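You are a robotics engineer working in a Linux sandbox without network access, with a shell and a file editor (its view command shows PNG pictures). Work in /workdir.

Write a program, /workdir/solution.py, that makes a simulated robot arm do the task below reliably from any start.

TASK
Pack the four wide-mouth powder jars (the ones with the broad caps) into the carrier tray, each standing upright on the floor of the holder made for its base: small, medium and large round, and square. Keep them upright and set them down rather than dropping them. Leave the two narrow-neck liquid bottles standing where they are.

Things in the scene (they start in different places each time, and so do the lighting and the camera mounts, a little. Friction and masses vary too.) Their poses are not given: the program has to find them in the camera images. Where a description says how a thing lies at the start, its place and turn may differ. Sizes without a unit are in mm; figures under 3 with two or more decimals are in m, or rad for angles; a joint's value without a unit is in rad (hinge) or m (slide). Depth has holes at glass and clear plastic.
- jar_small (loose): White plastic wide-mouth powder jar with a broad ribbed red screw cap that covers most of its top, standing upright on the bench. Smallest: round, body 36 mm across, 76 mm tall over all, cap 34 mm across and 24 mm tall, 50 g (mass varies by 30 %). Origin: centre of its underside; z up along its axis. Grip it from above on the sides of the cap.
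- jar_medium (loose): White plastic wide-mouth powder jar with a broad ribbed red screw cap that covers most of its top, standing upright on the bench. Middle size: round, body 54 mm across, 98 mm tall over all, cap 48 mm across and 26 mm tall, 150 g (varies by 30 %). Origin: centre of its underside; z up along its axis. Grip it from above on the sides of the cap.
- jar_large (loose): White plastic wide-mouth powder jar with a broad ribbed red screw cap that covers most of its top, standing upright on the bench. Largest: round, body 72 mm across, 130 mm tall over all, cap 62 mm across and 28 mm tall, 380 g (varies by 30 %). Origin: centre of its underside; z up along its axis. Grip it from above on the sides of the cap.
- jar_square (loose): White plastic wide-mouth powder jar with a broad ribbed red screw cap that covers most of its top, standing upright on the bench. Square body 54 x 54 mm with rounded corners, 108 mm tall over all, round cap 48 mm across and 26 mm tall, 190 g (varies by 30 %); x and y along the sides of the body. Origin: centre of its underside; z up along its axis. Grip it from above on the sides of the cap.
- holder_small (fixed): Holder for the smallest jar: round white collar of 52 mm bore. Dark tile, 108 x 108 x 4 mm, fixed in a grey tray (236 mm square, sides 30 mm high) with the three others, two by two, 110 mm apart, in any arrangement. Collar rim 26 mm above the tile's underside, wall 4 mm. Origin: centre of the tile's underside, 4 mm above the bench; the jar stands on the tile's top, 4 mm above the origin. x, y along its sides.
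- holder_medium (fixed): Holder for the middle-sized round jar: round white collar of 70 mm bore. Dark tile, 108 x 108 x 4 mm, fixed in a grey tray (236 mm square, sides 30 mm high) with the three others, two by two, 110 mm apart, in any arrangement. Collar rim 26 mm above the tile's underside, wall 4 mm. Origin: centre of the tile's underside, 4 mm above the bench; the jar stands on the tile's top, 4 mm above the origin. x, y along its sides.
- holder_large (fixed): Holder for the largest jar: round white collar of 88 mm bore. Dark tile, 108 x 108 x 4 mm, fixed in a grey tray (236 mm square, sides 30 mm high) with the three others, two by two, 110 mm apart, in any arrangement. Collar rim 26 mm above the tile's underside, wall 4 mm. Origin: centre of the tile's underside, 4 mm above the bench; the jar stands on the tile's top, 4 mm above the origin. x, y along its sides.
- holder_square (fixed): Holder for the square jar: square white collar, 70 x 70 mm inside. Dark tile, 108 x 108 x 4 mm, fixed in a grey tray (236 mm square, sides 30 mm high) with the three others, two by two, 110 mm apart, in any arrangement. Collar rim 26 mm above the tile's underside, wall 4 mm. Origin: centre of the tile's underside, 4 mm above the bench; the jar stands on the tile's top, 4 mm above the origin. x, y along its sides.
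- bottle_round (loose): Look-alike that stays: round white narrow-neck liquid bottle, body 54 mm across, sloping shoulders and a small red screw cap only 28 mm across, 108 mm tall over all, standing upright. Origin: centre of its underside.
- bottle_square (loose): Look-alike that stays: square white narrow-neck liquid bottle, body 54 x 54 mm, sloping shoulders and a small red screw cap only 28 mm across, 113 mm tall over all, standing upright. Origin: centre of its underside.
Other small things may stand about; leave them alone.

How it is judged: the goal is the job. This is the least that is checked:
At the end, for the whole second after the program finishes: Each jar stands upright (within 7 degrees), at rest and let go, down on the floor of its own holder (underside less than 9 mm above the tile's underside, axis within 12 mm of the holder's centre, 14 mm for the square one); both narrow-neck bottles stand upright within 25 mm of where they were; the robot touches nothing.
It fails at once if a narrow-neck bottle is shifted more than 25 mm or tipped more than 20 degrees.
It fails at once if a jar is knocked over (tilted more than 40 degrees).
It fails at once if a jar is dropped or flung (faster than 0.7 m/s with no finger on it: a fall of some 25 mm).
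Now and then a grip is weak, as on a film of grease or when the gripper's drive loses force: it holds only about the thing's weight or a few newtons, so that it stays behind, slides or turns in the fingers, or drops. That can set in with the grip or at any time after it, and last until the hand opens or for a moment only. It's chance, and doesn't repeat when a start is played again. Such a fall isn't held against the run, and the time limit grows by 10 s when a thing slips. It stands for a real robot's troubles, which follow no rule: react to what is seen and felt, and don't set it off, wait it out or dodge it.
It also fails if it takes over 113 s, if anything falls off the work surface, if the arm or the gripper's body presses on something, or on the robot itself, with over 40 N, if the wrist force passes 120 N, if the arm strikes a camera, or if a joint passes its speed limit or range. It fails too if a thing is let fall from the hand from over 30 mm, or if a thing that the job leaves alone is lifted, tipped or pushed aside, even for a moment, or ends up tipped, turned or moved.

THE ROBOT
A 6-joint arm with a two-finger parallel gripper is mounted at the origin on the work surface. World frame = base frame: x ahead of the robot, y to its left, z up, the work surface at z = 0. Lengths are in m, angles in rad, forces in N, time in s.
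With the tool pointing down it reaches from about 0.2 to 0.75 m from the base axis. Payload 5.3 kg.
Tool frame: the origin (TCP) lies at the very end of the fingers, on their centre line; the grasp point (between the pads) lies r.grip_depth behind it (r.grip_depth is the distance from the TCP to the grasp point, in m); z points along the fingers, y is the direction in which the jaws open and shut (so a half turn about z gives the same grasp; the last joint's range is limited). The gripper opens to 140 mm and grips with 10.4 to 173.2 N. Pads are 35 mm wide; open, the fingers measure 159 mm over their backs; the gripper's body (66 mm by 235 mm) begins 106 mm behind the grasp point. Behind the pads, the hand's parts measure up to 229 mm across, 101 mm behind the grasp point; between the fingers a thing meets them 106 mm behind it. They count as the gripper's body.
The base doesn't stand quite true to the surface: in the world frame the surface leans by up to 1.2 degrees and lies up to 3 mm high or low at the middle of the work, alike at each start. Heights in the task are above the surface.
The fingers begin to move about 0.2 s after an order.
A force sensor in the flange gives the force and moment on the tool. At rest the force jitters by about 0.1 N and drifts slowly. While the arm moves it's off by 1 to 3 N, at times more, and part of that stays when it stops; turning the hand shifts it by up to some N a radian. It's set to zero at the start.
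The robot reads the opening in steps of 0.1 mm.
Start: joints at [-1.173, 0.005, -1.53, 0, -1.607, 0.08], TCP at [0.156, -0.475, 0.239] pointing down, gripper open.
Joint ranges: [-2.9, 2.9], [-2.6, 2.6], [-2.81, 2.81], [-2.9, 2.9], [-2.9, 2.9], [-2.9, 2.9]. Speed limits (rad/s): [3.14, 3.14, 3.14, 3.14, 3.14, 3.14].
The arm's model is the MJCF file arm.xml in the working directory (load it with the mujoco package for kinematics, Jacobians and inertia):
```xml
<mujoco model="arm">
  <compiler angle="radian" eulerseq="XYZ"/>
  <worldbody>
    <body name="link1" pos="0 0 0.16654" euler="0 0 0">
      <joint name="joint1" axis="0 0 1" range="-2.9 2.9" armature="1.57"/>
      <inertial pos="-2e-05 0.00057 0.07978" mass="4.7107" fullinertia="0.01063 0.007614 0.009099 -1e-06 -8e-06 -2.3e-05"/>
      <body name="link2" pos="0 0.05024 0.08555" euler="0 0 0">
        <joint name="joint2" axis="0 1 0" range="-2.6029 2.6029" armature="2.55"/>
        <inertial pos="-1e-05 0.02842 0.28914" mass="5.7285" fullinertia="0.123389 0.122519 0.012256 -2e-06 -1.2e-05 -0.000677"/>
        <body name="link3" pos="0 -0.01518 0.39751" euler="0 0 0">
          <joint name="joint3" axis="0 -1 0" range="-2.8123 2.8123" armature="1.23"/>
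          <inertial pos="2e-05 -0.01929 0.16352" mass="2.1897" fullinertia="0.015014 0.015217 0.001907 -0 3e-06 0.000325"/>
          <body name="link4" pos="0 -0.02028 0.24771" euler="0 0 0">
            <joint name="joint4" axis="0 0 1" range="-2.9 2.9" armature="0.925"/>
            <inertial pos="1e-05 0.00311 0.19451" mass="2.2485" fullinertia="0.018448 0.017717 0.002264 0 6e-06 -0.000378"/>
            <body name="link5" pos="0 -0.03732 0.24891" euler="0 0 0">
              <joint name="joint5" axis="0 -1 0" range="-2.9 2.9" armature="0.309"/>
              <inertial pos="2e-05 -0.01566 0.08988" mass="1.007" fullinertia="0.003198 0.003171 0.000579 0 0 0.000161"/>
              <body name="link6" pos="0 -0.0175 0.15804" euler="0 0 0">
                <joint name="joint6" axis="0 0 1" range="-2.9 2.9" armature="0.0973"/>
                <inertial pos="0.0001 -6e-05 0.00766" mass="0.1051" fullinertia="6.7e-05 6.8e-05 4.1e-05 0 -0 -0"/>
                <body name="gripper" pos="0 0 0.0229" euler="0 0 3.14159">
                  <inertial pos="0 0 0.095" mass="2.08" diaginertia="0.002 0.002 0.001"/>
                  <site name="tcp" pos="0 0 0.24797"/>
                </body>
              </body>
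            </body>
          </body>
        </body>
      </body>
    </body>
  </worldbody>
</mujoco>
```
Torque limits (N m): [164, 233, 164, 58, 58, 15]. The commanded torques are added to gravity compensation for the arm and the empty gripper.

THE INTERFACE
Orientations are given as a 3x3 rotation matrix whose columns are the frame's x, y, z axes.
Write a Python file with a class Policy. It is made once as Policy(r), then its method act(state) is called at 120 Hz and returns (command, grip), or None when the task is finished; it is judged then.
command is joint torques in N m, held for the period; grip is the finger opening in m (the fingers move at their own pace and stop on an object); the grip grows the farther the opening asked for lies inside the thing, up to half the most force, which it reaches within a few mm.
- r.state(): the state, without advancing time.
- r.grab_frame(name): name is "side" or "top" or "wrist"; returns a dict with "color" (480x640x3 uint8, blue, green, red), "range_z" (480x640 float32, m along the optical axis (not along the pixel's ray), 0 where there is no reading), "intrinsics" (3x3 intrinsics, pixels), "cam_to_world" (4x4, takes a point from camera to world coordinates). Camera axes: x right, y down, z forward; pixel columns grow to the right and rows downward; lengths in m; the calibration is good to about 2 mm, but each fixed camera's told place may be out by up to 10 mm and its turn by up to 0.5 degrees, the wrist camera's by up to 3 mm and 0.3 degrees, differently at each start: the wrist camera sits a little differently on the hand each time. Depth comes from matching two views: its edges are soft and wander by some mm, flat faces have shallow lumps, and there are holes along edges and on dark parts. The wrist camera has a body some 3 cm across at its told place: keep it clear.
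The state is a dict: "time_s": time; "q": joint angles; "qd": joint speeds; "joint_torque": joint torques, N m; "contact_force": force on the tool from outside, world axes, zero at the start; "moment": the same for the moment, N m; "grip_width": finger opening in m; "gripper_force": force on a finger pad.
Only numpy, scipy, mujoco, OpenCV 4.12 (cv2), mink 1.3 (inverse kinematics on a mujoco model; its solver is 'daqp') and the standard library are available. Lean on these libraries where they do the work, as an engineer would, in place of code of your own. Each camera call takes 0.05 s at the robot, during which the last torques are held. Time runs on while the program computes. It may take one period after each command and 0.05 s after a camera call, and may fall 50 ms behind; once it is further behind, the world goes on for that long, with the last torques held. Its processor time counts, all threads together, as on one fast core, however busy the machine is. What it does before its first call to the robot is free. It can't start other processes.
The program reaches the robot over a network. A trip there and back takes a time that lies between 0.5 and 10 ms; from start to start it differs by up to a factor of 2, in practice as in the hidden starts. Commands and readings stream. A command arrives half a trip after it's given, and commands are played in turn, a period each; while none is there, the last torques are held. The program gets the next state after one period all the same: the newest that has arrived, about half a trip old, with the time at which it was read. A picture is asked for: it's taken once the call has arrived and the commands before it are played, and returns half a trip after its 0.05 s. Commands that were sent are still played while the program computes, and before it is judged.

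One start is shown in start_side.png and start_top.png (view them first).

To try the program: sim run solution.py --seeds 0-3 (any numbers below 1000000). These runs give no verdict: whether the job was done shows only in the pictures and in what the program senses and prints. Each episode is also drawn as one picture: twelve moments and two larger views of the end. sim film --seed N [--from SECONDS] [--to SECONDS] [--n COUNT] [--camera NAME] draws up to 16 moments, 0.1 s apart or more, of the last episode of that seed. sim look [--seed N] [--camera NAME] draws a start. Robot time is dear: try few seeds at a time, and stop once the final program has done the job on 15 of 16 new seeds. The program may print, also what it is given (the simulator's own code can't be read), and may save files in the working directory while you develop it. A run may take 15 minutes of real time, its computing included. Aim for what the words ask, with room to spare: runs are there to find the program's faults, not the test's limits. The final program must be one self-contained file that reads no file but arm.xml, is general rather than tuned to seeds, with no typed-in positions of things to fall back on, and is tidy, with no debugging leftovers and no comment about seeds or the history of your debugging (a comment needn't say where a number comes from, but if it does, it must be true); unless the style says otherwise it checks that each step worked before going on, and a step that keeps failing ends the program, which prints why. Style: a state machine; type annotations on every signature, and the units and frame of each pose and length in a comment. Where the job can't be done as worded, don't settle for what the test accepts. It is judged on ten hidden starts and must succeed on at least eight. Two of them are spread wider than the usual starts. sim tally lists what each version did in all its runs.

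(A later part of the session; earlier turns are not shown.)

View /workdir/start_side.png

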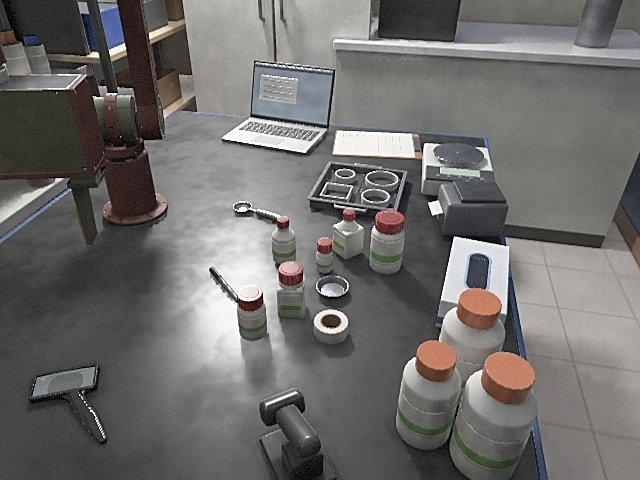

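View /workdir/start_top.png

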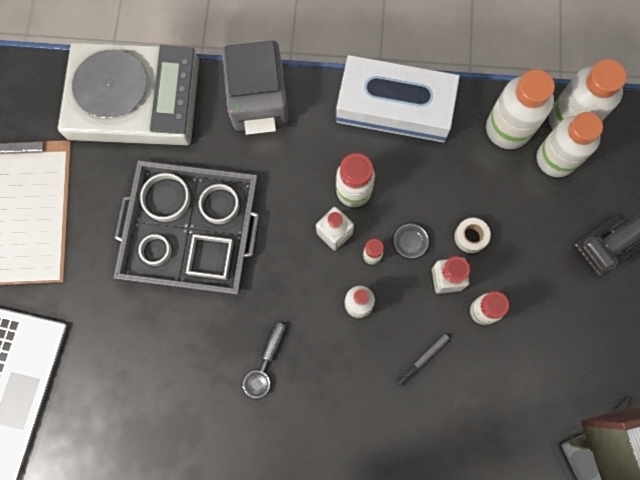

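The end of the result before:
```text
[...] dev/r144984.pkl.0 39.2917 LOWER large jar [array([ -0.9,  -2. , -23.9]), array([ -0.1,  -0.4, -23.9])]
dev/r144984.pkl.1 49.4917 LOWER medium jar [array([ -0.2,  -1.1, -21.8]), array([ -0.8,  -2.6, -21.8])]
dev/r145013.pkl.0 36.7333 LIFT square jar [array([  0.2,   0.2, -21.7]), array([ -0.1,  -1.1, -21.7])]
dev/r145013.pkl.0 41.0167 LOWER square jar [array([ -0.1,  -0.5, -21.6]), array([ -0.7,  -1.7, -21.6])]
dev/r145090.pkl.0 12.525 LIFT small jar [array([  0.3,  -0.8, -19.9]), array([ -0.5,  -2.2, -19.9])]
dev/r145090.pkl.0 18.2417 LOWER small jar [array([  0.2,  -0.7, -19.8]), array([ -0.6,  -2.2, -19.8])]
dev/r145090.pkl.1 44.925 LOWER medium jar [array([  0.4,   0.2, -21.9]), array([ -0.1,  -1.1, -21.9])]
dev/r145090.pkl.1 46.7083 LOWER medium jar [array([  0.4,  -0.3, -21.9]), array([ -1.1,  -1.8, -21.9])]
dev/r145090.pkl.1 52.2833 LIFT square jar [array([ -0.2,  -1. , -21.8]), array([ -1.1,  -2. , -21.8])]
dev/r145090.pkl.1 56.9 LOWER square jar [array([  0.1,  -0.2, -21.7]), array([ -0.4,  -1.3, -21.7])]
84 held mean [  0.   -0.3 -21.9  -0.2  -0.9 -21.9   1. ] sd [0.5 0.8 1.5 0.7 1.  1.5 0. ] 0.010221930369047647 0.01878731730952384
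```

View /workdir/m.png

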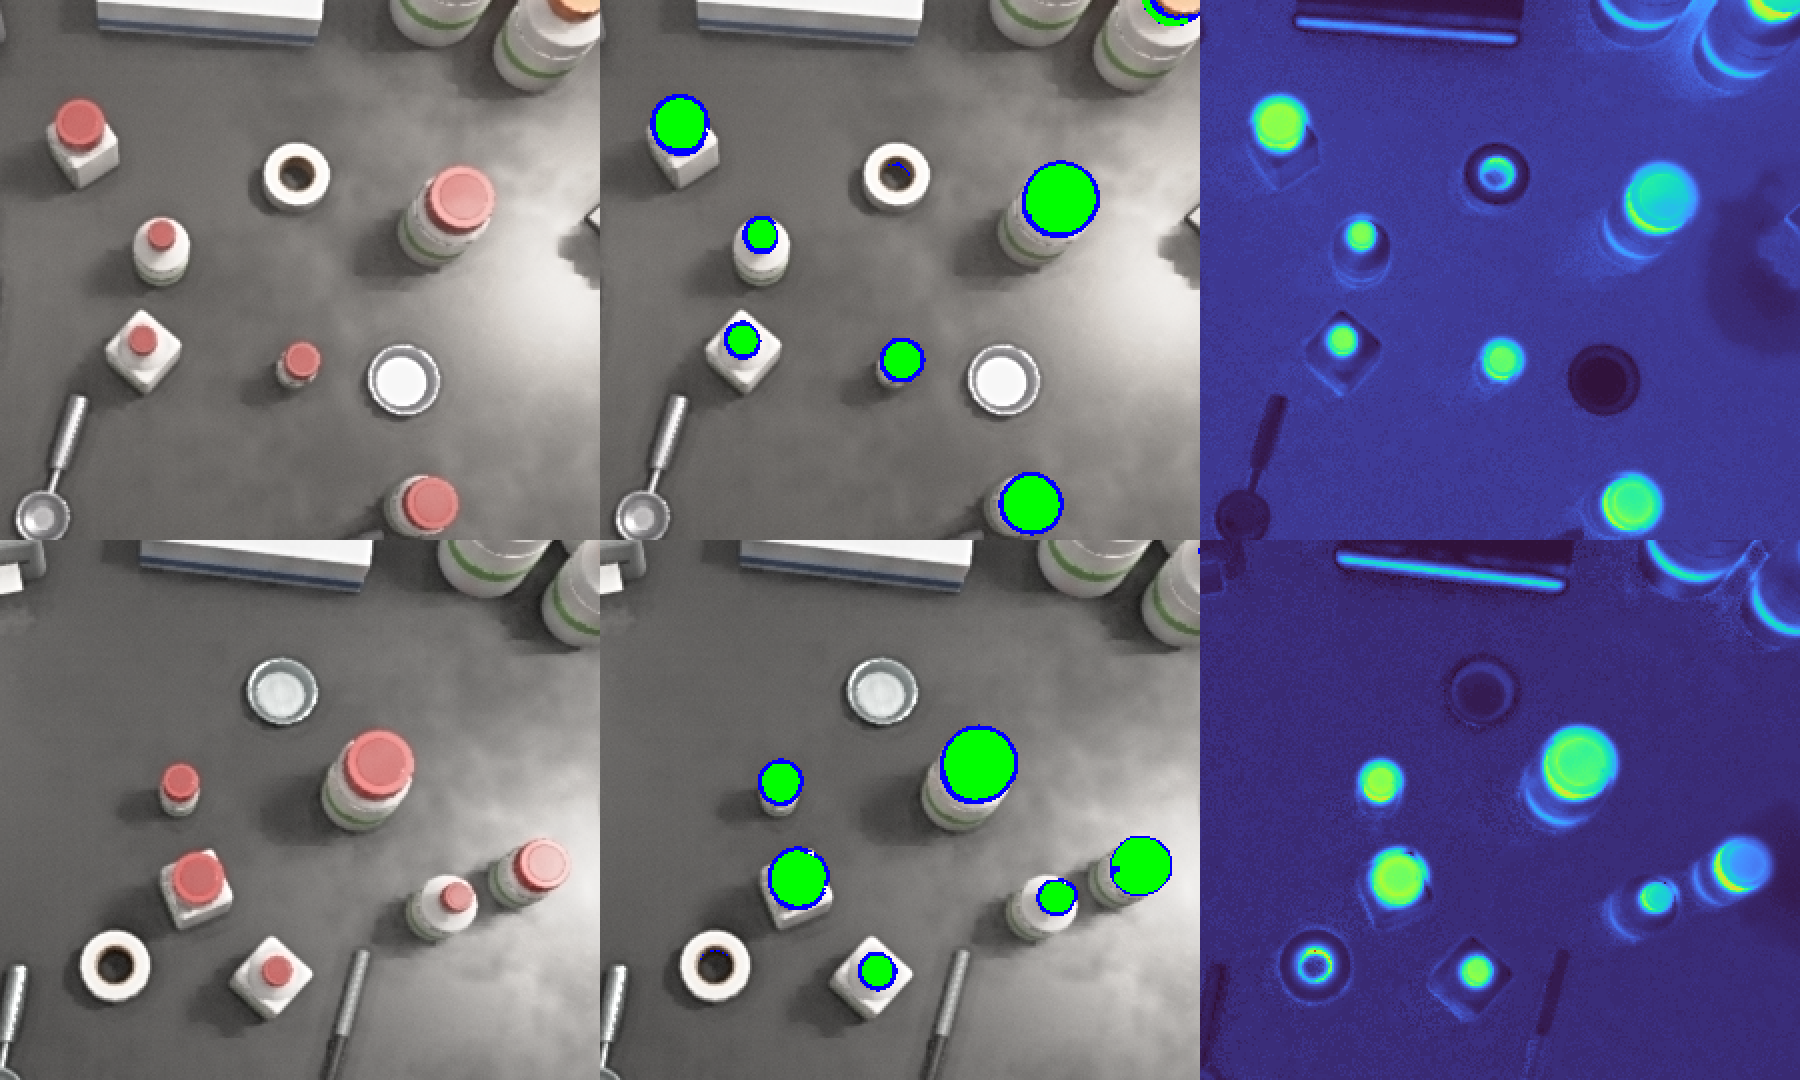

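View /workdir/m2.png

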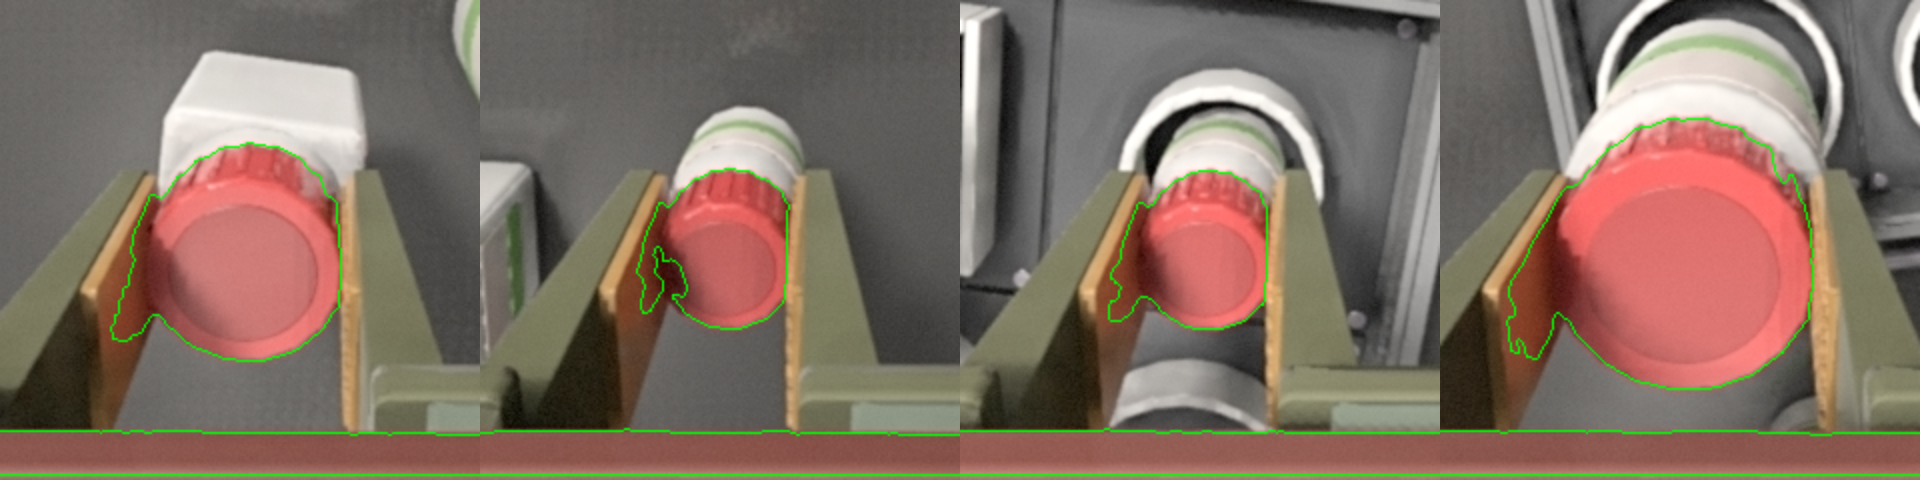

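```bash
cd /workdir; PYTHONPATH=dev python - <<'E'
from ed import Ed
e=Ed()
e.rep('''        upper = heights[patch] > np.percentile(heights[patch], 90) - 0.008
        level = np.median(view.redness[patch][upper])
''','''        face = np.abs(heights[patch] - np.percentile(heights[patch], 60, method="nearest")) < 0.005
        level = np.median(view.redness[patch][face])
''')
e.rep('''    contours, _ = cv2.findContours(blob.astype(np.uint8), cv2.RETR_EXTERNAL, cv2.CHAIN_APPROX_NONE)
    outline = view.on_plane(cv2.convexHull(np.vstack(contours))[:, 0], face)
''','''    above = view.valid[blob] & ((view.points[blob] - face[:3, 3]) @ face[:3, 2] > 0.004)
    pixels = np.argwhere(blob)[~above, ::-1]  # without the cap's reflection in the pads
    outline = view.on_plane(cv2.convexHull(pixels.astype(np.int32))[:, 0], face)
''')
e.save()
E
python dev/w.py | head -13; python dev/reg.py; python dev/st.py 144943 145090 144984 145013; python dev/t.py dev/r140885.pkl 14 17;  python dev/t.py dev/r137067.pkl 22 23
```

```text
None [14. 22.]
(array([ 0.689, -0.014,  0.107]), np.float64(0.044)) [59.1 91. ]
(array([ 0.596, -0.369,  0.13 ]), np.float64(0.059)) [41.7 61. ]
(array([ 0.576, -0.089,  0.106]), np.float64(0.023)) [49. 75.]
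(array([ 0.473, -0.069,  0.112]), np.float64(0.024)) [50. 75.]
(array([ 0.457, -0.22 ,  0.072]), np.float64(0.031)) [51. 79.]
(array([ 0.318, -0.327,  0.099]), np.float64(0.045)) [54.  78.5]
None [13. 23.]
(array([ 0.56, -0.26,  0.13]), np.float64(0.06)) [58. 83.]
(array([ 0.555, -0.08 ,  0.075]), np.float64(0.032)) [56.8 91. ]
(array([ 0.473, -0.413,  0.098]), np.float64(0.048)) [28. 40.]
(array([ 0.456, -0.096,  0.107]), np.float64(0.046)) [62.6 89. ]
(array([ 0.441, -0.332,  0.109]), np.float64(0.024)) [39.1 61. ]
dev/r144984.pkl.0 16.8833 LOWER square jar [array([ -1.5,  -2.2, -21.8]), array([ -0.3,  -0.8, -21.8])]
dev/r144984.pkl.0 19.1667 LOWER square jar [array([ -1.4,  -2. , -21.8]), array([ -0.2,  -0.6, -21.8])]
dev/r144984.pkl.0 39.2917 LOWER large jar [array([ -0.9,  -2. , -23.9]), array([ -0. ,  -0.9, -23.9])]
84 held mean [  0.   -0.3 -21.9   0.1  -0.6 -21.9   1. ] sd [0.5 0.8 1.5 0.5 0.5 1.5 0. ] 0.010832770678571404 0.018877316535714377
144943 [(76, 32), (97, 45), (106, 25), (109, 45), (112, 24), (130, 59)]
145090 [(77, 33), (98, 47), (106, 46), (109, 24), (112, 24), (130, 60)]
144984 [(75, 31), (100, 46), (109, 24), (109, 46), (112, 23), (130, 61)]
145013 [(76, 32), (98, 47), (106, 46), (108, 25), (113, 25), (128, 61)]
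('small jar', False) 8 mean [ 0.8  0.3 -1.9] sd [0.4 0.5 0.3] max [1.4 1.3 2.4]
('small jar', True) 12 mean [ 0.7  0.3 -0.8] sd [0.2 0.3 0.9] max [1.1 0.7 2. ]
('large jar', False) 8 mean [ 0.3  0.3 -2.5] sd [0.1 0.1 0.3] max [0.4 0.5 3.1]
('large jar', True) 12 mean [ 0.3  0.3 -1.4] sd [0.1 0.1 1.2] max [0.4 0.5 3.5]
('medium jar', False) 9 mean [ 0.4  0.4 -2.1] sd [0.2 0.2 0.3] max [0.7 0.8 2.5]
('medium jar', True) 18 mean [ 0.2 -9.3 -8.5] sd [ 1.7 21.3 16.5] max [ 5.1 57.1 46.5]
('square jar', False) 8 mean [ 0.5  0.4 -2.2] sd [0.2 0.2 0.3] max [0.8 0.7 2.5]
('square jar', True) 12 mean [ 0.4  0.3 -1.2] sd [0.2 0.1 0.5] max [0.6 0.5 2.2]
('any', False) 16 mean [0.2 0.2 1.8] sd [ 0.8  0.5 11.6] max [ 2.1  1.3 26.5]
14.3 STEADY small jar
     measure_tumbled 0.215 [0.5184 0.2534 0.0723] [0.4545 0.2526 0.031 ] [0.8395 0.011  0.5432] 22
15.5 SEARCH small jar
     measure_tumbled 0.199 [0.5313 0.2279 0.0262] [0.4555 0.2227 0.0254] [0.9976 0.0685 0.011 ] 5
16.4 LOCATE small jar
     measure_tumbled 0.204 [0.5313 0.2278 0.0259] [0.4555 0.2222 0.0257] [0.9973 0.0733 0.0026] 4
22.1 RECOVER medium jar
     measure_tumbled 0.206 [0.4081 0.279  0.0609] [0.4556 0.1942 0.0487] [-0.4846  0.8658  0.1244] -11
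     measure_upright 0.01 [0.5796 0.2901 0.1162] [0.5796 0.2901 0.0182] [0. 0. 1.] 0
     measure_tumbled 0.208 [0.5798 0.2903 0.1158] [0.5715 0.2907 0.0182] [ 0.0851 -0.0038  0.9964] 24
```

```bash
cd /workdir; PYTHONPATH=dev python - <<'E'
from ed import Ed
e=Ed()
e.rep("WALL = 0.004 ","RIBS = 0.002      # m by which a cap's solid core is narrower than its stated size\nWALL = 0.004 ")
e.rep("kind.cap - 0.002, False","kind.cap - RIBS, False")
e.rep("face[:3, 2], 2 * radius)","face[:3, 2], 2 * radius + RIBS)")
e.between("def refine_tray","def fit_shift",'''def refine_tray(view: View, tray: Tray) -> Tray | None:
    """Fit the collars' rims to a close view and check their order; None unless all four show."""
    points = view.points[view.valid & (np.abs(view.points[..., 2] - RIM_Z) < 0.005)]
    xy = points[np.linalg.norm(points[:, :2] - tray.centre, axis=1) < 0.16, :2]
    slots = tray.slots

    def gaps(placing: Array, rim: Array, kind: Kind, slot: int) -> Array:
        local = (rim - placing[:2]) @ turn(placing[2])[:2, :2] - SLOTS[slot]
        return outline_distance(local, kind.bore + WALL, kind.square)

    def misfit(placing: Array, rim: Array) -> Array:
        return np.min([gaps(placing, rim, kind, slot) for kind, slot in zip(JARS, slots)], axis=0)

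    offsets = np.linspace(-0.024, 0.024, 13)  # m: the rough map may be this far out
    starts = [np.array([*(tray.centre + d), tray.yaw]) for d in itertools.product(offsets, offsets)]
    placing = starts[np.argmax([(np.abs(misfit(s, xy[::8])) < WALL).sum() for s in starts])]
    for band in (0.007, 0.005):  # m either side of a rim's middle line
        rim = xy[np.abs(misfit(placing, xy)) < band]
        if len(rim) < 200:
            return None
        placing = least_squares(misfit, placing, args=(rim,), loss="soft_l1", f_scale=0.002,
                                x_scale=[1, 1, 10], max_nfev=20).x
        hits = np.array([[np.sum(np.abs(gaps(placing, xy, kind, slot)) < WALL)
                          for slot in range(len(SLOTS))] for kind in JARS])
        kinds, slots = linear_sum_assignment(hits, maximize=True)
    if hits[kinds, slots].min() < 100:
        return None
    return Tray(placing[:2], float(placing[2]), tuple(slots.tolist()))


''')
e.rep("if one is None or other is None or np.linalg.norm(one.centre - other.centre) > 0.02:","if not (one and other and one.slots == other.slots\n                and np.linalg.norm(one.centre - other.centre) < 0.02):")
e.between("        radius = np.linalg.norm(self.xy","    def cell(",'''        self.radius = np.linalg.norm(self.xy, axis=-1)  # m from the base axis
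        # The erosion also blanks the map's border, so that no move wraps round to the far side.
        self.reachable = ndimage.binary_erosion(
            (self.radius > REACH[0]) & (self.radius < REACH[1] + 0.09), iterations=2)

''')
e.rep('''                + 2 * (self.distance(0.0)''','''                + 8 * (self.radius > REACH[1])
                + 2 * (self.distance(0.0)''')
e.rep('''kind.cap / 2 + 0.022) & self.reachable)''','''kind.cap / 2 + 0.022)
                & self.reachable & (self.radius < REACH[1] + 0.03))''')
e.save()
E
cat solution.py | sed -n 1,620p
```

```bash
cd /workdir; sed -n '620,900p' solution.py
```

```bash
cd /workdir; sed -n '900,$p' solution.py
```

```text
"""Pack four wide-mouth jars into the holders of a carrier tray.

The top camera gives a rough map. The wrist camera measures the bench, the tray and each jar.
A jar is gripped by its cap, carried low round whatever stands in the way, lowered until the floor
of its holder is felt, let go and inspected. A jar that slips is looked for and picked up again.

Units are m, rad, s and N. A pose is a 4x4 matrix that takes points from its own frame to another.
  world frame: the robot's base frame.
  bench frame: the world frame tilted and raised so that z = 0 is the measured work surface.
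               Poses, points and heights are in this frame unless a comment names another.
  tool frame:  origin at the fingertips, z along the fingers, y along the jaws' travel.
  jar frame:   origin at the centre of the underside, z up the axis, x along a side if square.
"""
from __future__ import annotations

import itertools
from collections import Counter
from collections.abc import Callable, Generator, Iterable
from dataclasses import dataclass
from enum import Enum, IntEnum, auto
from typing import Any

import cv2
import mink
import mujoco
import numpy as np
from scipy import ndimage, sparse
from scipy.interpolate import CubicHermiteSpline, CubicSpline
from scipy.optimize import least_squares, linear_sum_assignment
from scipy.sparse.csgraph import dijkstra
from scipy.spatial import cKDTree
from scipy.spatial.transform import Rotation

Array = np.ndarray
Frame = dict[str, Any]  # a picture as the robot returns it


# ---------------------------------------------------------------------------------------- the job

@dataclass(frozen=True)
class Kind:
    """A container's catalogue sizes, in m."""
    name: str
    body: float        # across the body
    height: float      # over all
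    cap: float         # across the cap
    cap_height: float
    square: bool = False
    bore: float = 0.0  # inside its holder's collar; 0 if it has no holder


JARS = (Kind("small jar", 0.036, 0.076, 0.034, 0.024, bore=0.052),
        Kind("medium jar", 0.054, 0.098, 0.048, 0.026, bore=0.070),
        Kind("large jar", 0.072, 0.130, 0.062, 0.028, bore=0.088),
        Kind("square jar", 0.054, 0.108, 0.048, 0.026, square=True, bore=0.070))
BOTTLES = (Kind("round bottle", 0.054, 0.108, 0.028, 0.020),
           Kind("square bottle", 0.054, 0.113, 0.028, 0.020, square=True))
KINDS = JARS + BOTTLES

FLOOR_Z = 0.008   # m above the bench: the floor of a holder
RIM_Z = 0.030     # m above the bench: the collars' rims and the tray's sides
RIBS = 0.002      # m by which a cap's solid core is narrower than its stated size
WALL = 0.004      # m, thickness of a collar
SLOTS = 0.055 * np.array([[1, 1], [-1, 1], [-1, -1], [1, -1]])  # m, holder centres in the tray

GRID_ORIGIN = np.array([0.0, -0.7])  # m, bench xy of the first cell of every map
GRID_SIZE = np.array([0.9, 1.4])     # m
REACH = (0.22, 0.73)                 # m from the base axis

SURVEY_Z = 0.25        # m, fingertip height for wide views
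HOVER_Z = 0.17         # m, fingertip height for close views and empty moves
TURNING_Z = 0.18       # m, height of a fallen jar's lowest point while it is turned upright
CARRY_LEVELS = (0.052, 0.075, 0.10, 0.13, 0.16, 0.22)  # m, choices for a carried jar's underside
FULL_OPEN = 0.14       # m
JAW_GAP = 0.010        # m between each open pad and the cap; half as much for a fallen jar
SQUEEZE = 0.010        # m by which the ordered opening lies inside the cap
PAD_WIDTH = 0.035      # m
FINGER = 0.014         # m, thickness of a finger
FINGERTIP = 0.0105     # m, the same near its end
TIP_MARGIN = 0.004     # m of cap left below the fingertips
ACCELERATION = 1.0     # m/s^2 along a path
MAX_SLIDE = 0.003      # m that a cap may move in the fingers before the grip is distrusted
FIRM_GRIP = 45.0       # N on a pad
TOUCH = 6.0            # N upward that mean the jar has landed
BUMP = 15.0            # N upward that stop a faster descent
UPRIGHT = np.radians(12)  # rad; a jar or hand tilted further needs the general treatment
FALLEN = np.radians(45)   # rad; a jar tilted further is not gripped along its axis
MAX_TRIES = 5          # failures of one step with one jar before giving up


class Failure(Exception):
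    """The job cannot go on; the message says why."""


# --------------------------------------------------------------------------------------- geometry

DOWN = np.diag([1.0, -1.0, -1.0])  # tool orientation pointing straight down at zero yaw


def wrap(angle: Any, period: float = 2 * np.pi) -> Any:
    """The equivalent angle nearest to zero, in rad."""
    return (angle + period / 2) % period - period / 2


def make_pose(position: Iterable[float], rotation: Array) -> Array:
    pose = np.eye(4)
    pose[:3, :3], pose[:3, 3] = rotation, list(position)
    return pose


def apply(pose: Array, points: Array) -> Array:
    """Take points (..., 3) from the pose's own frame to its parent frame."""
    return points @ pose[:3, :3].T + pose[:3, 3]


def turn(yaw: float) -> Array:
    """Rotation about z by yaw, in rad."""
    c, s = np.cos(yaw), np.sin(yaw)
    return np.array([[c, -s, 0.0], [s, c, 0.0], [0.0, 0.0, 1.0]])


def lean(axis: Array) -> Array:
    """The least rotation that takes z to the given direction."""
    return Rotation.align_vectors([axis], [[0.0, 0.0, 1.0]])[0].as_matrix()


def heading(vector: Array) -> float:
    """Direction of a vector in the xy plane, in rad."""
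    return float(np.arctan2(vector[1], vector[0]))


def tilt(pose: Array) -> float:
    """Angle between a jar's axis and the vertical, in rad."""
    return float(np.arccos(np.clip(pose[2, 2], -1.0, 1.0)))


def slant(tool: Array) -> float:
    """Angle between the fingers and straight down, in rad."""
    return np.pi - tilt(tool)


def at_height(pose: Array, z: float) -> Array:
    """The pose moved straight up or down to height z, in m."""
    return make_pose([*pose[:2, 3], z], pose[:3, :3])


def cap_top(kind: Kind, pose: Array) -> Array:
    """Centre of the cap's top face, in m, in the pose's parent frame."""
    return apply(pose, np.array([0.0, 0.0, kind.height]))


def outline_distance(xy: Array, across: float, square: bool, corner: float = 0.0) -> Array:
    """Signed distance (m, positive outside) from points to a centred circle or rounded square."""
    if not square:
        return np.linalg.norm(xy, axis=-1) - across / 2
    excess = np.abs(xy) - (across / 2 - corner)
    return (np.linalg.norm(np.maximum(excess, 0), axis=-1)
            + np.minimum(excess.max(axis=-1), 0) - corner)


def outer_radius(kind: Kind) -> float:
    """Radius of the circle that encloses the body, in m."""
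    return kind.body / 2 * (1.33 if kind.square else 1.0)


def jar_distances(kind: Kind, points: Array) -> tuple[Array, Array]:
    """Signed distances (m) from points in the jar frame to the cap and to the body."""
    def prism(side: Array, low: float, high: float) -> Array:
        end = np.abs(points[..., 2] - (low + high) / 2) - (high - low) / 2
        return np.hypot(np.maximum(side, 0), np.maximum(end, 0)) + np.minimum(np.maximum(side, end), 0)

    neck = kind.height - kind.cap_height
    return (prism(outline_distance(points[..., :2], kind.cap - RIBS, False), neck, kind.height),
            prism(outline_distance(points[..., :2], kind.body, kind.square, 0.006), 0.0, neck - 0.008))


def container_points(kind: Kind) -> Array:
    """Points (m, jar frame) on an envelope of the container, whichever way it is turned."""
    angles = np.linspace(0, 2 * np.pi, 36, endpoint=False)
    shoulder = kind.height - kind.cap_height
    rings = [(outer_radius(kind), z) for z in np.linspace(0, shoulder, 12)]
    rings += [(kind.cap / 2, z) for z in np.linspace(shoulder, kind.height, 4)]
    rings += [(kind.cap / 4, kind.height)]
    return np.vstack([np.c_[r * np.cos(angles), r * np.sin(angles), np.full(len(angles), z)]
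                      for r, z in rings])


def hand_room(tool: Array, opening: float, obstacles: Array) -> float:
    """Least distance (m) from the hand at a tool pose to the bench and to obstacle points."""
    fingers = [[[0, side * (opening + thickness) / 2, z], [PAD_WIDTH / 2, thickness / 2, half]]
               for side in (-1, 1)
               for thickness, z, half in ((FINGERTIP, -0.015, 0.015), (FINGER, -0.071, 0.041))]
    boxes = np.array([  # m, tool frame: centre, then half size
        *fingers,
        [[0, 0, -0.18], [0.033, 0.118, 0.068]],         # gripper's body
        [[0.096, 0.021, -0.208], [0.025, 0.025, 0.025]],  # wrist camera
        [[0, 0, -0.37], [0.065, 0.065, 0.12]]])         # wrist
    room = (apply(tool, boxes[:, 0])[:, 2] - boxes[:, 1] @ np.abs(tool[2, :3])).min()
    local = apply(np.linalg.inv(tool), obstacles[obstacles[:, 2] > room - 0.025])
    for centre, half in boxes:
        room = (np.abs(local - centre) - half).max(axis=1).min(initial=room)
    return float(room)


def grid_points(cell: float) -> Array:
    """Bench xy (m) of every cell of a map, indexed [x, y]."""
    axes = [o + cell * np.arange(round(s / cell)) for o, s in zip(GRID_ORIGIN, GRID_SIZE)]
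    return np.stack(np.meshgrid(*axes, indexing="ij"), axis=-1)


# ------------------------------------------------------------------------------------- perception

class View:
    """A picture with its pixels placed in the bench frame."""

    def __init__(self, frame: Frame, bench_from_world: Array) -> None:
        self.camera = bench_from_world @ frame["cam_to_world"]  # camera pose
        self.intrinsics = np.asarray(frame["intrinsics"])
        self.depth = cv2.medianBlur(frame["range_z"], 3)        # m along the optical axis
        rows, columns = np.indices(self.depth.shape)
        self.points = self.camera[:3, 3] + self.rays(columns, rows) * self.depth[..., None]
        self.valid = self.depth > 0
        kernel = np.ones((3, 3), np.uint8)
        self.step = cv2.morphologyEx(self.depth, cv2.MORPH_GRADIENT, kernel)  # m of depth jump
        self.smooth = self.valid & (self.step < 0.012)
        blue, green, red = cv2.split(frame["color"].astype(np.float32))
        not_orange = np.abs(green - blue) < 0.3 * (red - green) + 6
        self.redness = (red - green) * not_orange
        _, saturation, value = cv2.split(cv2.cvtColor(frame["color"], cv2.COLOR_BGR2HSV))
        self.pale = (saturation < 45) & (value > 110)
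        self.grey = cv2.cvtColor(frame["color"], cv2.COLOR_BGR2GRAY)

    def rays(self, columns: Array, rows: Array) -> Array:
        """Directions through pixels, scaled to 1 m of depth."""
        matrix = self.camera[:3, :3] @ np.linalg.inv(self.intrinsics)
        return np.stack([columns, rows, np.ones_like(rows)], axis=-1) @ matrix.T

    def on_plane(self, pixels: Array, plane: Array) -> Array:
        """Where the rays through pixels (column, row) meet z = 0 of a pose: xy in that pose, m."""
        eye = apply(np.linalg.inv(plane), self.camera[:3, 3])
        rays = self.rays(pixels[:, 0], pixels[:, 1]) @ plane[:3, :3]
        return (eye - rays * eye[2] / rays[:, 2:])[:, :2]

    def plan(self, z: float, cell: float) -> Array:
        """The grey picture as a map [x, y], true for things at height z; both lengths in m."""
        xy = grid_points(cell)
        points = np.dstack([xy, np.full(xy.shape[:2], z)])
        pixels = apply(np.linalg.inv(self.camera), points) @ self.intrinsics.T
        pixels = (pixels[..., :2] / pixels[..., 2:]).astype(np.float32)
        return cv2.remap(self.grey, pixels, None, cv2.INTER_LINEAR, borderMode=cv2.BORDER_REPLICATE)


def fit_plane(points: Array, tolerance: float) -> tuple[Array, Array]:
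    """The largest near-level plane: its pose (origin among its points) and which points lie on it."""
    design = np.c_[points[:, :2], np.ones(len(points))]
    rng = np.random.default_rng(0)
    triples = rng.integers(len(points), size=(150, 3))
    planes = (np.linalg.pinv(design[triples]) @ points[triples, 2:])[..., 0]
    sample = rng.integers(len(points), size=1500)
    votes = (np.abs(planes @ design[sample].T - points[sample, 2]) < tolerance).sum(axis=1)
    plane = planes[votes.argmax()]
    for _ in range(4):
        inliers = np.abs(design @ plane - points[:, 2]) < tolerance
        plane = np.linalg.lstsq(design[inliers], points[inliers, 2], rcond=None)[0]
    return make_pose(points[inliers].mean(axis=0), lean(np.array([*-plane[:2], 1.0]))), inliers


def fit_bench(frames: Iterable[Frame], tolerance: float) -> Array:
    """The pose of the bench frame in the world frame; tolerance is the depth noise, in m."""
    points = np.vstack([View(frame, np.eye(4)).points[::6, ::6].reshape(-1, 3) for frame in frames])
    points = points[(np.abs(points[:, 2]) < 0.04) & (np.hypot(*points[:, :2].T) < REACH[1])]
    if len(points) < 500:
        raise Failure("the bench is not in view")
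    plane, _ = fit_plane(points, tolerance)
    plane[:3, 3] = [0.0, 0.0, plane[:3, 3] @ plane[:3, 2] / plane[2, 2]]
    return plane


@dataclass
class Cap:
    """A red cap's top face."""
    centre: Array    # m
    normal: Array    # unit vector
    diameter: float  # m

    def mismatch(self, kind: Kind) -> float:
        """How far the height and size are from those of a kind standing on the bench, in m."""
        return float(np.hypot(self.centre[2] - kind.height, self.diameter - kind.cap))


def red_blobs(view: View, ceiling: float) -> list[Array]:
    """Masks of the red patches below the ceiling height (m), split where the depth jumps.

    Glare can bleach a cap to pale pink, so each patch is outlined at half its own redness.
    """
    heights, kernel = view.points[..., 2], np.ones((3, 3), np.uint8)
    tinted = (view.redness > 12) & (~view.valid | (heights < ceiling))
    raised = tinted & view.smooth & (heights > 0.006)  # not a cap's reflection in the bench
    core = cv2.morphologyEx(raised.astype(np.uint8), cv2.MORPH_OPEN, kernel)
    _, labels, stats, _ = cv2.connectedComponentsWithStats(core)
    blobs = []
    for label in 1 + np.flatnonzero(stats[1:, cv2.CC_STAT_AREA] >= 30):
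        patch = labels == label
        face = np.abs(heights[patch] - np.percentile(heights[patch], 60, method="nearest")) < 0.005
        level = np.median(view.redness[patch][face])
        grown = (cv2.dilate(patch.astype(np.uint8), kernel, iterations=6) > 0) & (patch | (labels == 0))
        blob = grown & tinted & (view.redness > min(level / 2, 50))
        blob = cv2.morphologyEx(blob.astype(np.uint8), cv2.MORPH_OPEN, kernel) > 0
        if level > 18 and np.count_nonzero(blob & view.smooth) >= 30:
            blobs.append(blob)
    return blobs


def measure_cap(view: View, blob: Array, height: float, level: bool) -> Cap | None:
    """Fit a cylinder of given height (m) to a red patch; if level, it is taken to be upright."""
    inner = cv2.erode(blob.astype(np.uint8), np.ones((5, 5), np.uint8)) > 0
    points = view.points[inner & view.valid]
    if len(points) < 20:
        return None
    if level:
        top = points[points[:, 2] > np.percentile(points[:, 2], 80) - 0.005]
< truncated lines 322-356 >
...entre[:2]) < REACH[1] + 0.1
            and min(cap.mismatch(kind) for kind in KINDS) < 0.016]


def standing_pose(cap: Cap) -> Array:
    """Pose of the container that stands on the bench under a cap."""
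    return make_pose([*cap.centre[:2], 0.0], np.eye(3))


def find_containers(view: View) -> dict[Kind, Array]:
    """Name the containers by the height and size of their caps and return their poses."""
    caps = standing_caps(view)
    mismatch = np.array([[cap.mismatch(kind) for cap in caps] for kind in KINDS])
    return {KINDS[row]: standing_pose(caps[column])
            for row, column in zip(*linear_sum_assignment(mismatch ** 2)) if mismatch[row, column] < 0.012}


def square_turn(view: View, kind: Kind, pose: Array) -> Array:
    """The jar's pose turned about its axis so that x and y lie along the sides of its body."""
    local = apply(np.linalg.inv(pose), view.points[view.smooth])
    shoulder = kind.height - kind.cap_height
    radius = np.hypot(local[:, 0], local[:, 1])
    local = local[(radius < outer_radius(kind) + 0.004) & (radius > kind.cap / 2)
                  & (local[:, 2] > RIM_Z + 0.004) & (local[:, 2] < shoulder - 0.008)]
    if len(local) < 30:
        return pose
    local = local[::len(local) // 600 + 1]
    yaws = np.radians(np.arange(-45.0, 45.0))
    gaps = [outline_distance((local @ turn(yaw))[:, :2], kind.body, True, 0.006) for yaw in yaws]
    best = np.argmin([np.minimum(np.abs(gap - np.median(gap)), 0.003).sum() for gap in gaps])
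    return pose @ make_pose([0, 0, 0], turn(yaws[best]))


def measure_upright(view: View, blob: Array, kind: Kind) -> Array | None:
    """Pose of a jar from its cap's top face; None unless the patch is such a cap, near upright."""
    cap = measure_cap(view, blob, kind.cap_height, level=False)
    if cap is None or abs(cap.diameter - kind.cap) > 0.005 or cap.normal[2] < np.cos(UPRIGHT):
        return None
    leaning = cap.normal[2] < np.cos(np.radians(2.5))  # any less is within the depth's noise
    axis = cap.normal if leaning else np.array([0.0, 0.0, 1.0])
    pose = make_pose(cap.centre - kind.height * axis, lean(axis))
    gaps, _ = jar_distances(kind, apply(np.linalg.inv(pose), view.points[blob & view.smooth]))
    if pose[2, 3] < -0.013 or np.mean(np.abs(gaps) < 0.003) < 0.75:
        return None
    return square_turn(view, kind, pose) if kind.square else pose


def measure_tumbled(view: View, blob: Array, kind: Kind) -> Array | None:
    """Pose of a jar in any attitude, by fitting its shape to the red patch and the white beside it."""
    area = np.sum((view.depth[blob] / view.intrinsics[0, 0]) ** 2)  # m^2, as the camera sees it
    if area < 0.5 * kind.cap * kind.cap_height:
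        return None
    red = view.points[blob & view.smooth]
    red = red[::len(red) // 200 + 1]
    sight = red.mean(axis=0) - view.camera[:3, 3]
    middle = red.mean(axis=0) + 0.3 * kind.cap * sight / np.linalg.norm(sight)  # of the cap
    white = view.points[view.smooth & view.pale]
    white = white[(np.linalg.norm(white - middle, axis=1) < kind.height) & (white[:, 2] > 0.01)]
    white = white[::len(white) // 500 + 1]
    pivot = make_pose([0, 0, kind.cap_height / 2 - kind.height], np.eye(3))  # jar from cap's middle

    def nudged(change: Array, start: Array) -> Array:
        return start @ make_pose(change[:3], Rotation.from_rotvec(change[3:]).as_matrix()) @ pivot

    def gaps(change: Array, start: Array) -> Array:
        local = np.linalg.inv(nudged(change, start))
        return np.r_[jar_distances(kind, apply(local, red))[0],
                     np.clip(jar_distances(kind, apply(local, white))[1], -0.03, 0.012)]

    def cost(change: Array, start: Array, scale: float) -> float:
        return float(np.minimum(np.abs(gaps(change, start)), scale).sum())

    starts = [make_pose(middle, Rotation.from_euler("ZY", [yaw, pitch], degrees=True).as_matrix())
              for pitch in range(10, 140, 20) for yaw in range(0, 360, 20)]
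    starts = [starts[i] for i in np.argsort([cost(np.zeros(6), s, 0.012) for s in starts])[:5]]
    changes = [least_squares(gaps, np.zeros(6), args=(start,), loss="cauchy", f_scale=0.002,
                             x_scale=[1, 1, 1, 20, 20, 40], max_nfev=20).x for start in starts]
    best = int(np.argmin([cost(c, s, 0.004) for c, s in zip(changes, starts)]))
    fits = np.abs(gaps(changes[best], starts[best])) < 0.002
    if fits[:len(red)].mean() < 0.7 or fits[len(red):].sum() < 30:
        return None
    pose = nudged(changes[best], starts[best])
    return square_turn(view, kind, pose) if kind.square else pose


@dataclass
class Tray:
    centre: Array           # m, bench xy
    yaw: float              # rad
    slots: tuple[int, ...]  # for each of JARS, its row of SLOTS

    def seat(self, kind: Kind) -> Array:
        """Pose of a jar standing in the middle of its holder."""
        offset = turn(self.yaw)[:2, :2] @ SLOTS[self.slots[JARS.index(kind)]]
        return make_pose([*(self.centre + offset), FLOOR_Z], turn(self.yaw))

    def points(self) -> Array:
        """Points (m) on the tray's floor, sides and collars."""
        xy = 0.003 * np.moveaxis(np.mgrid[-39:40, -39:40], 0, -1).reshape(-1, 2)
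        raised = np.abs(xy).max(axis=1) > 0.109
        for kind, slot in zip(JARS, self.slots):
            raised |= np.abs(outline_distance(xy - SLOTS[slot], kind.bore + WALL, kind.square)) < WALL / 2
        return apply(make_pose([*self.centre, 0.0], turn(self.yaw)),
                     np.c_[xy, np.where(raised, RIM_Z, FLOOR_Z)])


def find_tray(view: View) -> Tray | None:
    """Search a picture for the four white collars, two by two in any order and at any turn."""
    cell, half = 0.002, 28  # m per map cell; cells from a template's centre to its edge
    plan = cv2.GaussianBlur(view.plan(RIM_Z, cell), (0, 0), 0.7)
    plan = cv2.copyMakeBorder(plan, half, half, half, half, cv2.BORDER_REPLICATE)
    patch = cell * np.moveaxis(np.mgrid[-half:half + 1, -half:half + 1], 0, -1)

    def response(kind: Kind, yaw: float) -> Array:
        gap = outline_distance(patch @ turn(yaw)[:2, :2], kind.bore + WALL, kind.square)
        ring = (255 * np.exp(-0.5 * (gap / 0.0025) ** 2)).astype(np.uint8)
        return cv2.matchTemplate(plan, ring, cv2.TM_CCOEFF_NORMED)

    rounds = {kind: response(kind, 0.0) for kind in JARS if not kind.square}
    best_score, best = 0.0, None
    for yaw in np.radians(np.arange(-45.0, 45.0, 3.0)):
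        shifts = -np.rint(SLOTS @ turn(yaw)[:2, :2].T / cell).astype(int)
        maps = [response(kind, yaw) if kind.square else rounds[kind] for kind in JARS]
        moved = [[np.roll(each, shift, axis=(0, 1)) for shift in shifts] for each in maps]
        for slots in itertools.permutations(range(len(JARS))):
            total = sum(options[slot] for options, slot in zip(moved, slots))
            _, score, _, (column, row) = cv2.minMaxLoc(total)
            if score > best_score:
                best_score, best = score, Tray(GRID_ORIGIN + cell * np.array([row, column]), yaw, slots)
    return best if best_score > 0.3 * len(JARS) else None


def refine_tray(view: View, tray: Tray) -> Tray | None:
    """Fit the collars' rims to a close view and check their order; None unless all four show."""
    points = view.points[view.valid & (np.abs(view.points[..., 2] - RIM_Z) < 0.005)]
    xy = points[np.linalg.norm(points[:, :2] - tray.centre, axis=1) < 0.16, :2]
    slots = tray.slots

    def gaps(placing: Array, rim: Array, kind: Kind, slot: int) -> Array:
        local = (rim - placing[:2]) @ turn(placing[2])[:2, :2] - SLOTS[slot]
        return outline_distance(local, kind.bore + WALL, kind.square)

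    def misfit(placing: Array, rim: Array) -> Array:
        return np.min([gaps(placing, rim, kind, slot) for kind, slot in zip(JARS, slots)], axis=0)

    offsets = np.linspace(-0.024, 0.024, 13)  # m: the rough map may be this far out
    starts = [np.array([*(tray.centre + d), tray.yaw]) for d in itertools.product(offsets, offsets)]
    placing = starts[np.argmax([(np.abs(misfit(s, xy[::8])) < WALL).sum() for s in starts])]
    for band in (0.007, 0.005):  # m either side of a rim's middle line
        rim = xy[np.abs(misfit(placing, xy)) < band]
        if len(rim) < 200:
            return None
        placing = least_squares(misfit, placing, args=(rim,), loss="soft_l1", f_scale=0.002,
                                x_scale=[1, 1, 10], max_nfev=20).x
        hits = np.array([[np.sum(np.abs(gaps(placing, xy, kind, slot)) < WALL)
                          for slot in range(len(SLOTS))] for kind in JARS])
        kinds, slots = linear_sum_assignment(hits, maximize=True)
    if hits[kinds, slots].min() < 100:
        return None
    return Tray(placing[:2], float(placing[2]), tuple(slots.tolist()))


def fit_shift(source: Array, target: Array) -> Array:
    """The turn about z and the shift (a pose) that best take points xy (m) to their targets."""
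    source, target = (np.c_[xy, np.zeros(len(xy))] for xy in (source, target))
    rotation = Rotation.align_vectors(target - target.mean(axis=0), source - source.mean(axis=0))[0]
    return make_pose(target.mean(axis=0) - rotation.apply(source.mean(axis=0)), rotation.as_matrix())


def find_clutter(view: View, containers: Iterable[Array], tray: Tray) -> Array:
    """Points (m) on all that rises from the bench, bar the containers, the tray and the raised arm."""
    points = view.points[view.valid & (view.step < 0.02)]
    points = points[(points[:, 2] > 0.009) & (points[:, 2] < 0.22)]
    points = points[np.abs((points[:, :2] - tray.centre) @ turn(tray.yaw)[:2, :2]).max(axis=1) > 0.122]
    for pose in containers:
        gap = np.linalg.norm(points[:, :2] - pose[:2, 3], axis=1)
        points = points[(gap > 0.055) | ((gap > 0.042) & (points[:, 2] < RIM_Z))]
    return points[np.unique(np.rint(points / 0.004), axis=0, return_index=True)[1]]


# --------------------------------------------------------------------------------- route planning

class Router:
    """Finds level routes for a held jar that go round tall things and keep off low ones."""
    CELL = 0.005    # m
    MARGIN = 0.012  # m wanted beside the jar and the hand
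    HEADROOM = 0.010  # m wanted under them

    def __init__(self, obstacles: Array) -> None:
        self.xy = grid_points(self.CELL)
        self.heights = np.zeros(self.xy.shape[:2])  # m
        cells = self.cell(obstacles[:, :2])
        inside = ((cells >= 0) & (cells < self.heights.shape)).all(axis=1)
        np.maximum.at(self.heights, tuple(cells[inside].T), obstacles[inside, 2])
        self.radius = np.linalg.norm(self.xy, axis=-1)  # m from the base axis
        # The erosion also blanks the map's border, so that no move wraps round to the far side.
        self.reachable = ndimage.binary_erosion(
            (self.radius > REACH[0]) & (self.radius < REACH[1] + 0.09), iterations=2)

    def cell(self, xy: Array) -> Array:
        return np.rint((xy - GRID_ORIGIN) / self.CELL).astype(int)

    def distance(self, z: float) -> Array:
        """Map of the distance to the nearest thing taller than z; both in m."""
        free = (self.heights <= z).astype(np.uint8)
        return self.CELL * cv2.distanceTransform(free, cv2.DIST_L2, cv2.DIST_MASK_PRECISE)

    def lowest(self, kind: Kind, start: Array, goal: Array) -> tuple[float, Array, Array]:
        """The lowest passable carrying level (m) with its maps of free cells and clearance (m)."""
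        ends = tuple(self.cell(np.array([start, goal])).T)
        tips = kind.height - kind.cap_height  # m above the jar's underside
        parts = ((0.0, outer_radius(kind)), (tips, np.hypot(kind.cap / 2 + FINGER, PAD_WIDTH / 2)),
                 (tips + 0.112, 0.123))       # m, height and radius of jar, fingers, gripper's body
        for level in CARRY_LEVELS:
            clearance = np.min([self.distance(level + z - self.HEADROOM) - r for z, r in parts], 0)
            margin = np.clip(clearance[ends].min(), self.MARGIN / 2, self.MARGIN)
            free = self.reachable & (clearance >= margin)
            first, last = ndimage.label(free)[0][ends]
            if first and first == last:
                return level, free, clearance
        raise Failure(f"there is no clear way for the {kind.name}")

    def bare_spot(self, kind: Kind, near: Array) -> Array:
        """The nearest xy (m) where the jar can stand on the bare bench with room for the fingers."""
        bare = ((self.distance(0.0) > outer_radius(kind) + 0.005)
                & (self.distance(RIM_Z + self.HEADROOM) > kind.cap / 2 + 0.022)
                & self.reachable & (self.radius < REACH[1] + 0.03))
        if bare[tuple(self.cell(near))]:
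            return near
        return self.xy[bare][np.linalg.norm(self.xy[bare] - near, axis=1).argmin()]

    def route(self, kind: Kind, start: Array, goal: Array) -> tuple[float, Array]:
        """The carrying level (m) and a smooth line of xy points (m) from start to goal."""
        level, free, clearance = self.lowest(kind, start, goal)
        cost = (1 + 8 * np.clip(1 - clearance / 0.035, 0, 1) ** 2
                + 8 * (self.radius > REACH[1])
                + 2 * (self.distance(0.0) < outer_radius(kind))
                + 6 * (self.distance(0.05) < outer_radius(kind) + self.MARGIN)).ravel()
        nodes = np.arange(free.size).reshape(free.shape)
        tails, heads, weights = [], [], []
        for move in ((1, 0), (0, 1), (1, 1), (1, -1), (2, 1), (1, 2), (2, -1), (1, -2)):
            both = free & np.roll(free, move, axis=(0, 1))
            tails.append(nodes[both])
            heads.append(np.roll(nodes, move, axis=(0, 1))[both])
            weights.append(np.hypot(*move) * (cost[tails[-1]] + cost[heads[-1]]))
        graph = sparse.csr_matrix((np.hstack(weights), (np.hstack(tails), np.hstack(heads))),
                                  shape=(free.size, free.size))
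        _, onward = dijkstra(graph, directed=False, indices=nodes[tuple(self.cell(goal))],
                             return_predecessors=True)
        chain = [nodes[tuple(self.cell(start))]]
        while onward[chain[-1]] >= 0:
            chain.append(onward[chain[-1]])
        line = resample(np.vstack([start, self.xy.reshape(-1, 2)[chain[1:-1]], goal]), self.CELL)
        padded = np.pad(line, ((12, 12), (0, 0)), mode="reflect", reflect_type="odd")
        return level, resample(ndimage.gaussian_filter1d(padded, 3.0, axis=0)[12:-12], 0.01)


# ---------------------------------------------------------------------------------------- the arm

class Arm:
    """Kinematics and a computed-torque servo with friction feed-forward. World frame throughout."""
    PERIOD = 1 / 120                                           # s
    TORQUE_LIMIT = np.array([164, 233, 164, 58, 58, 15.0])     # N m
    VISCOUS = np.array([4.1, 8.0, 3.1, 1.5, 1.5, 0.5])         # N m s / rad
    COULOMB = np.array([8.0, 16.4, 10.8, 4.1, 4.1, 0.75])      # N m
```

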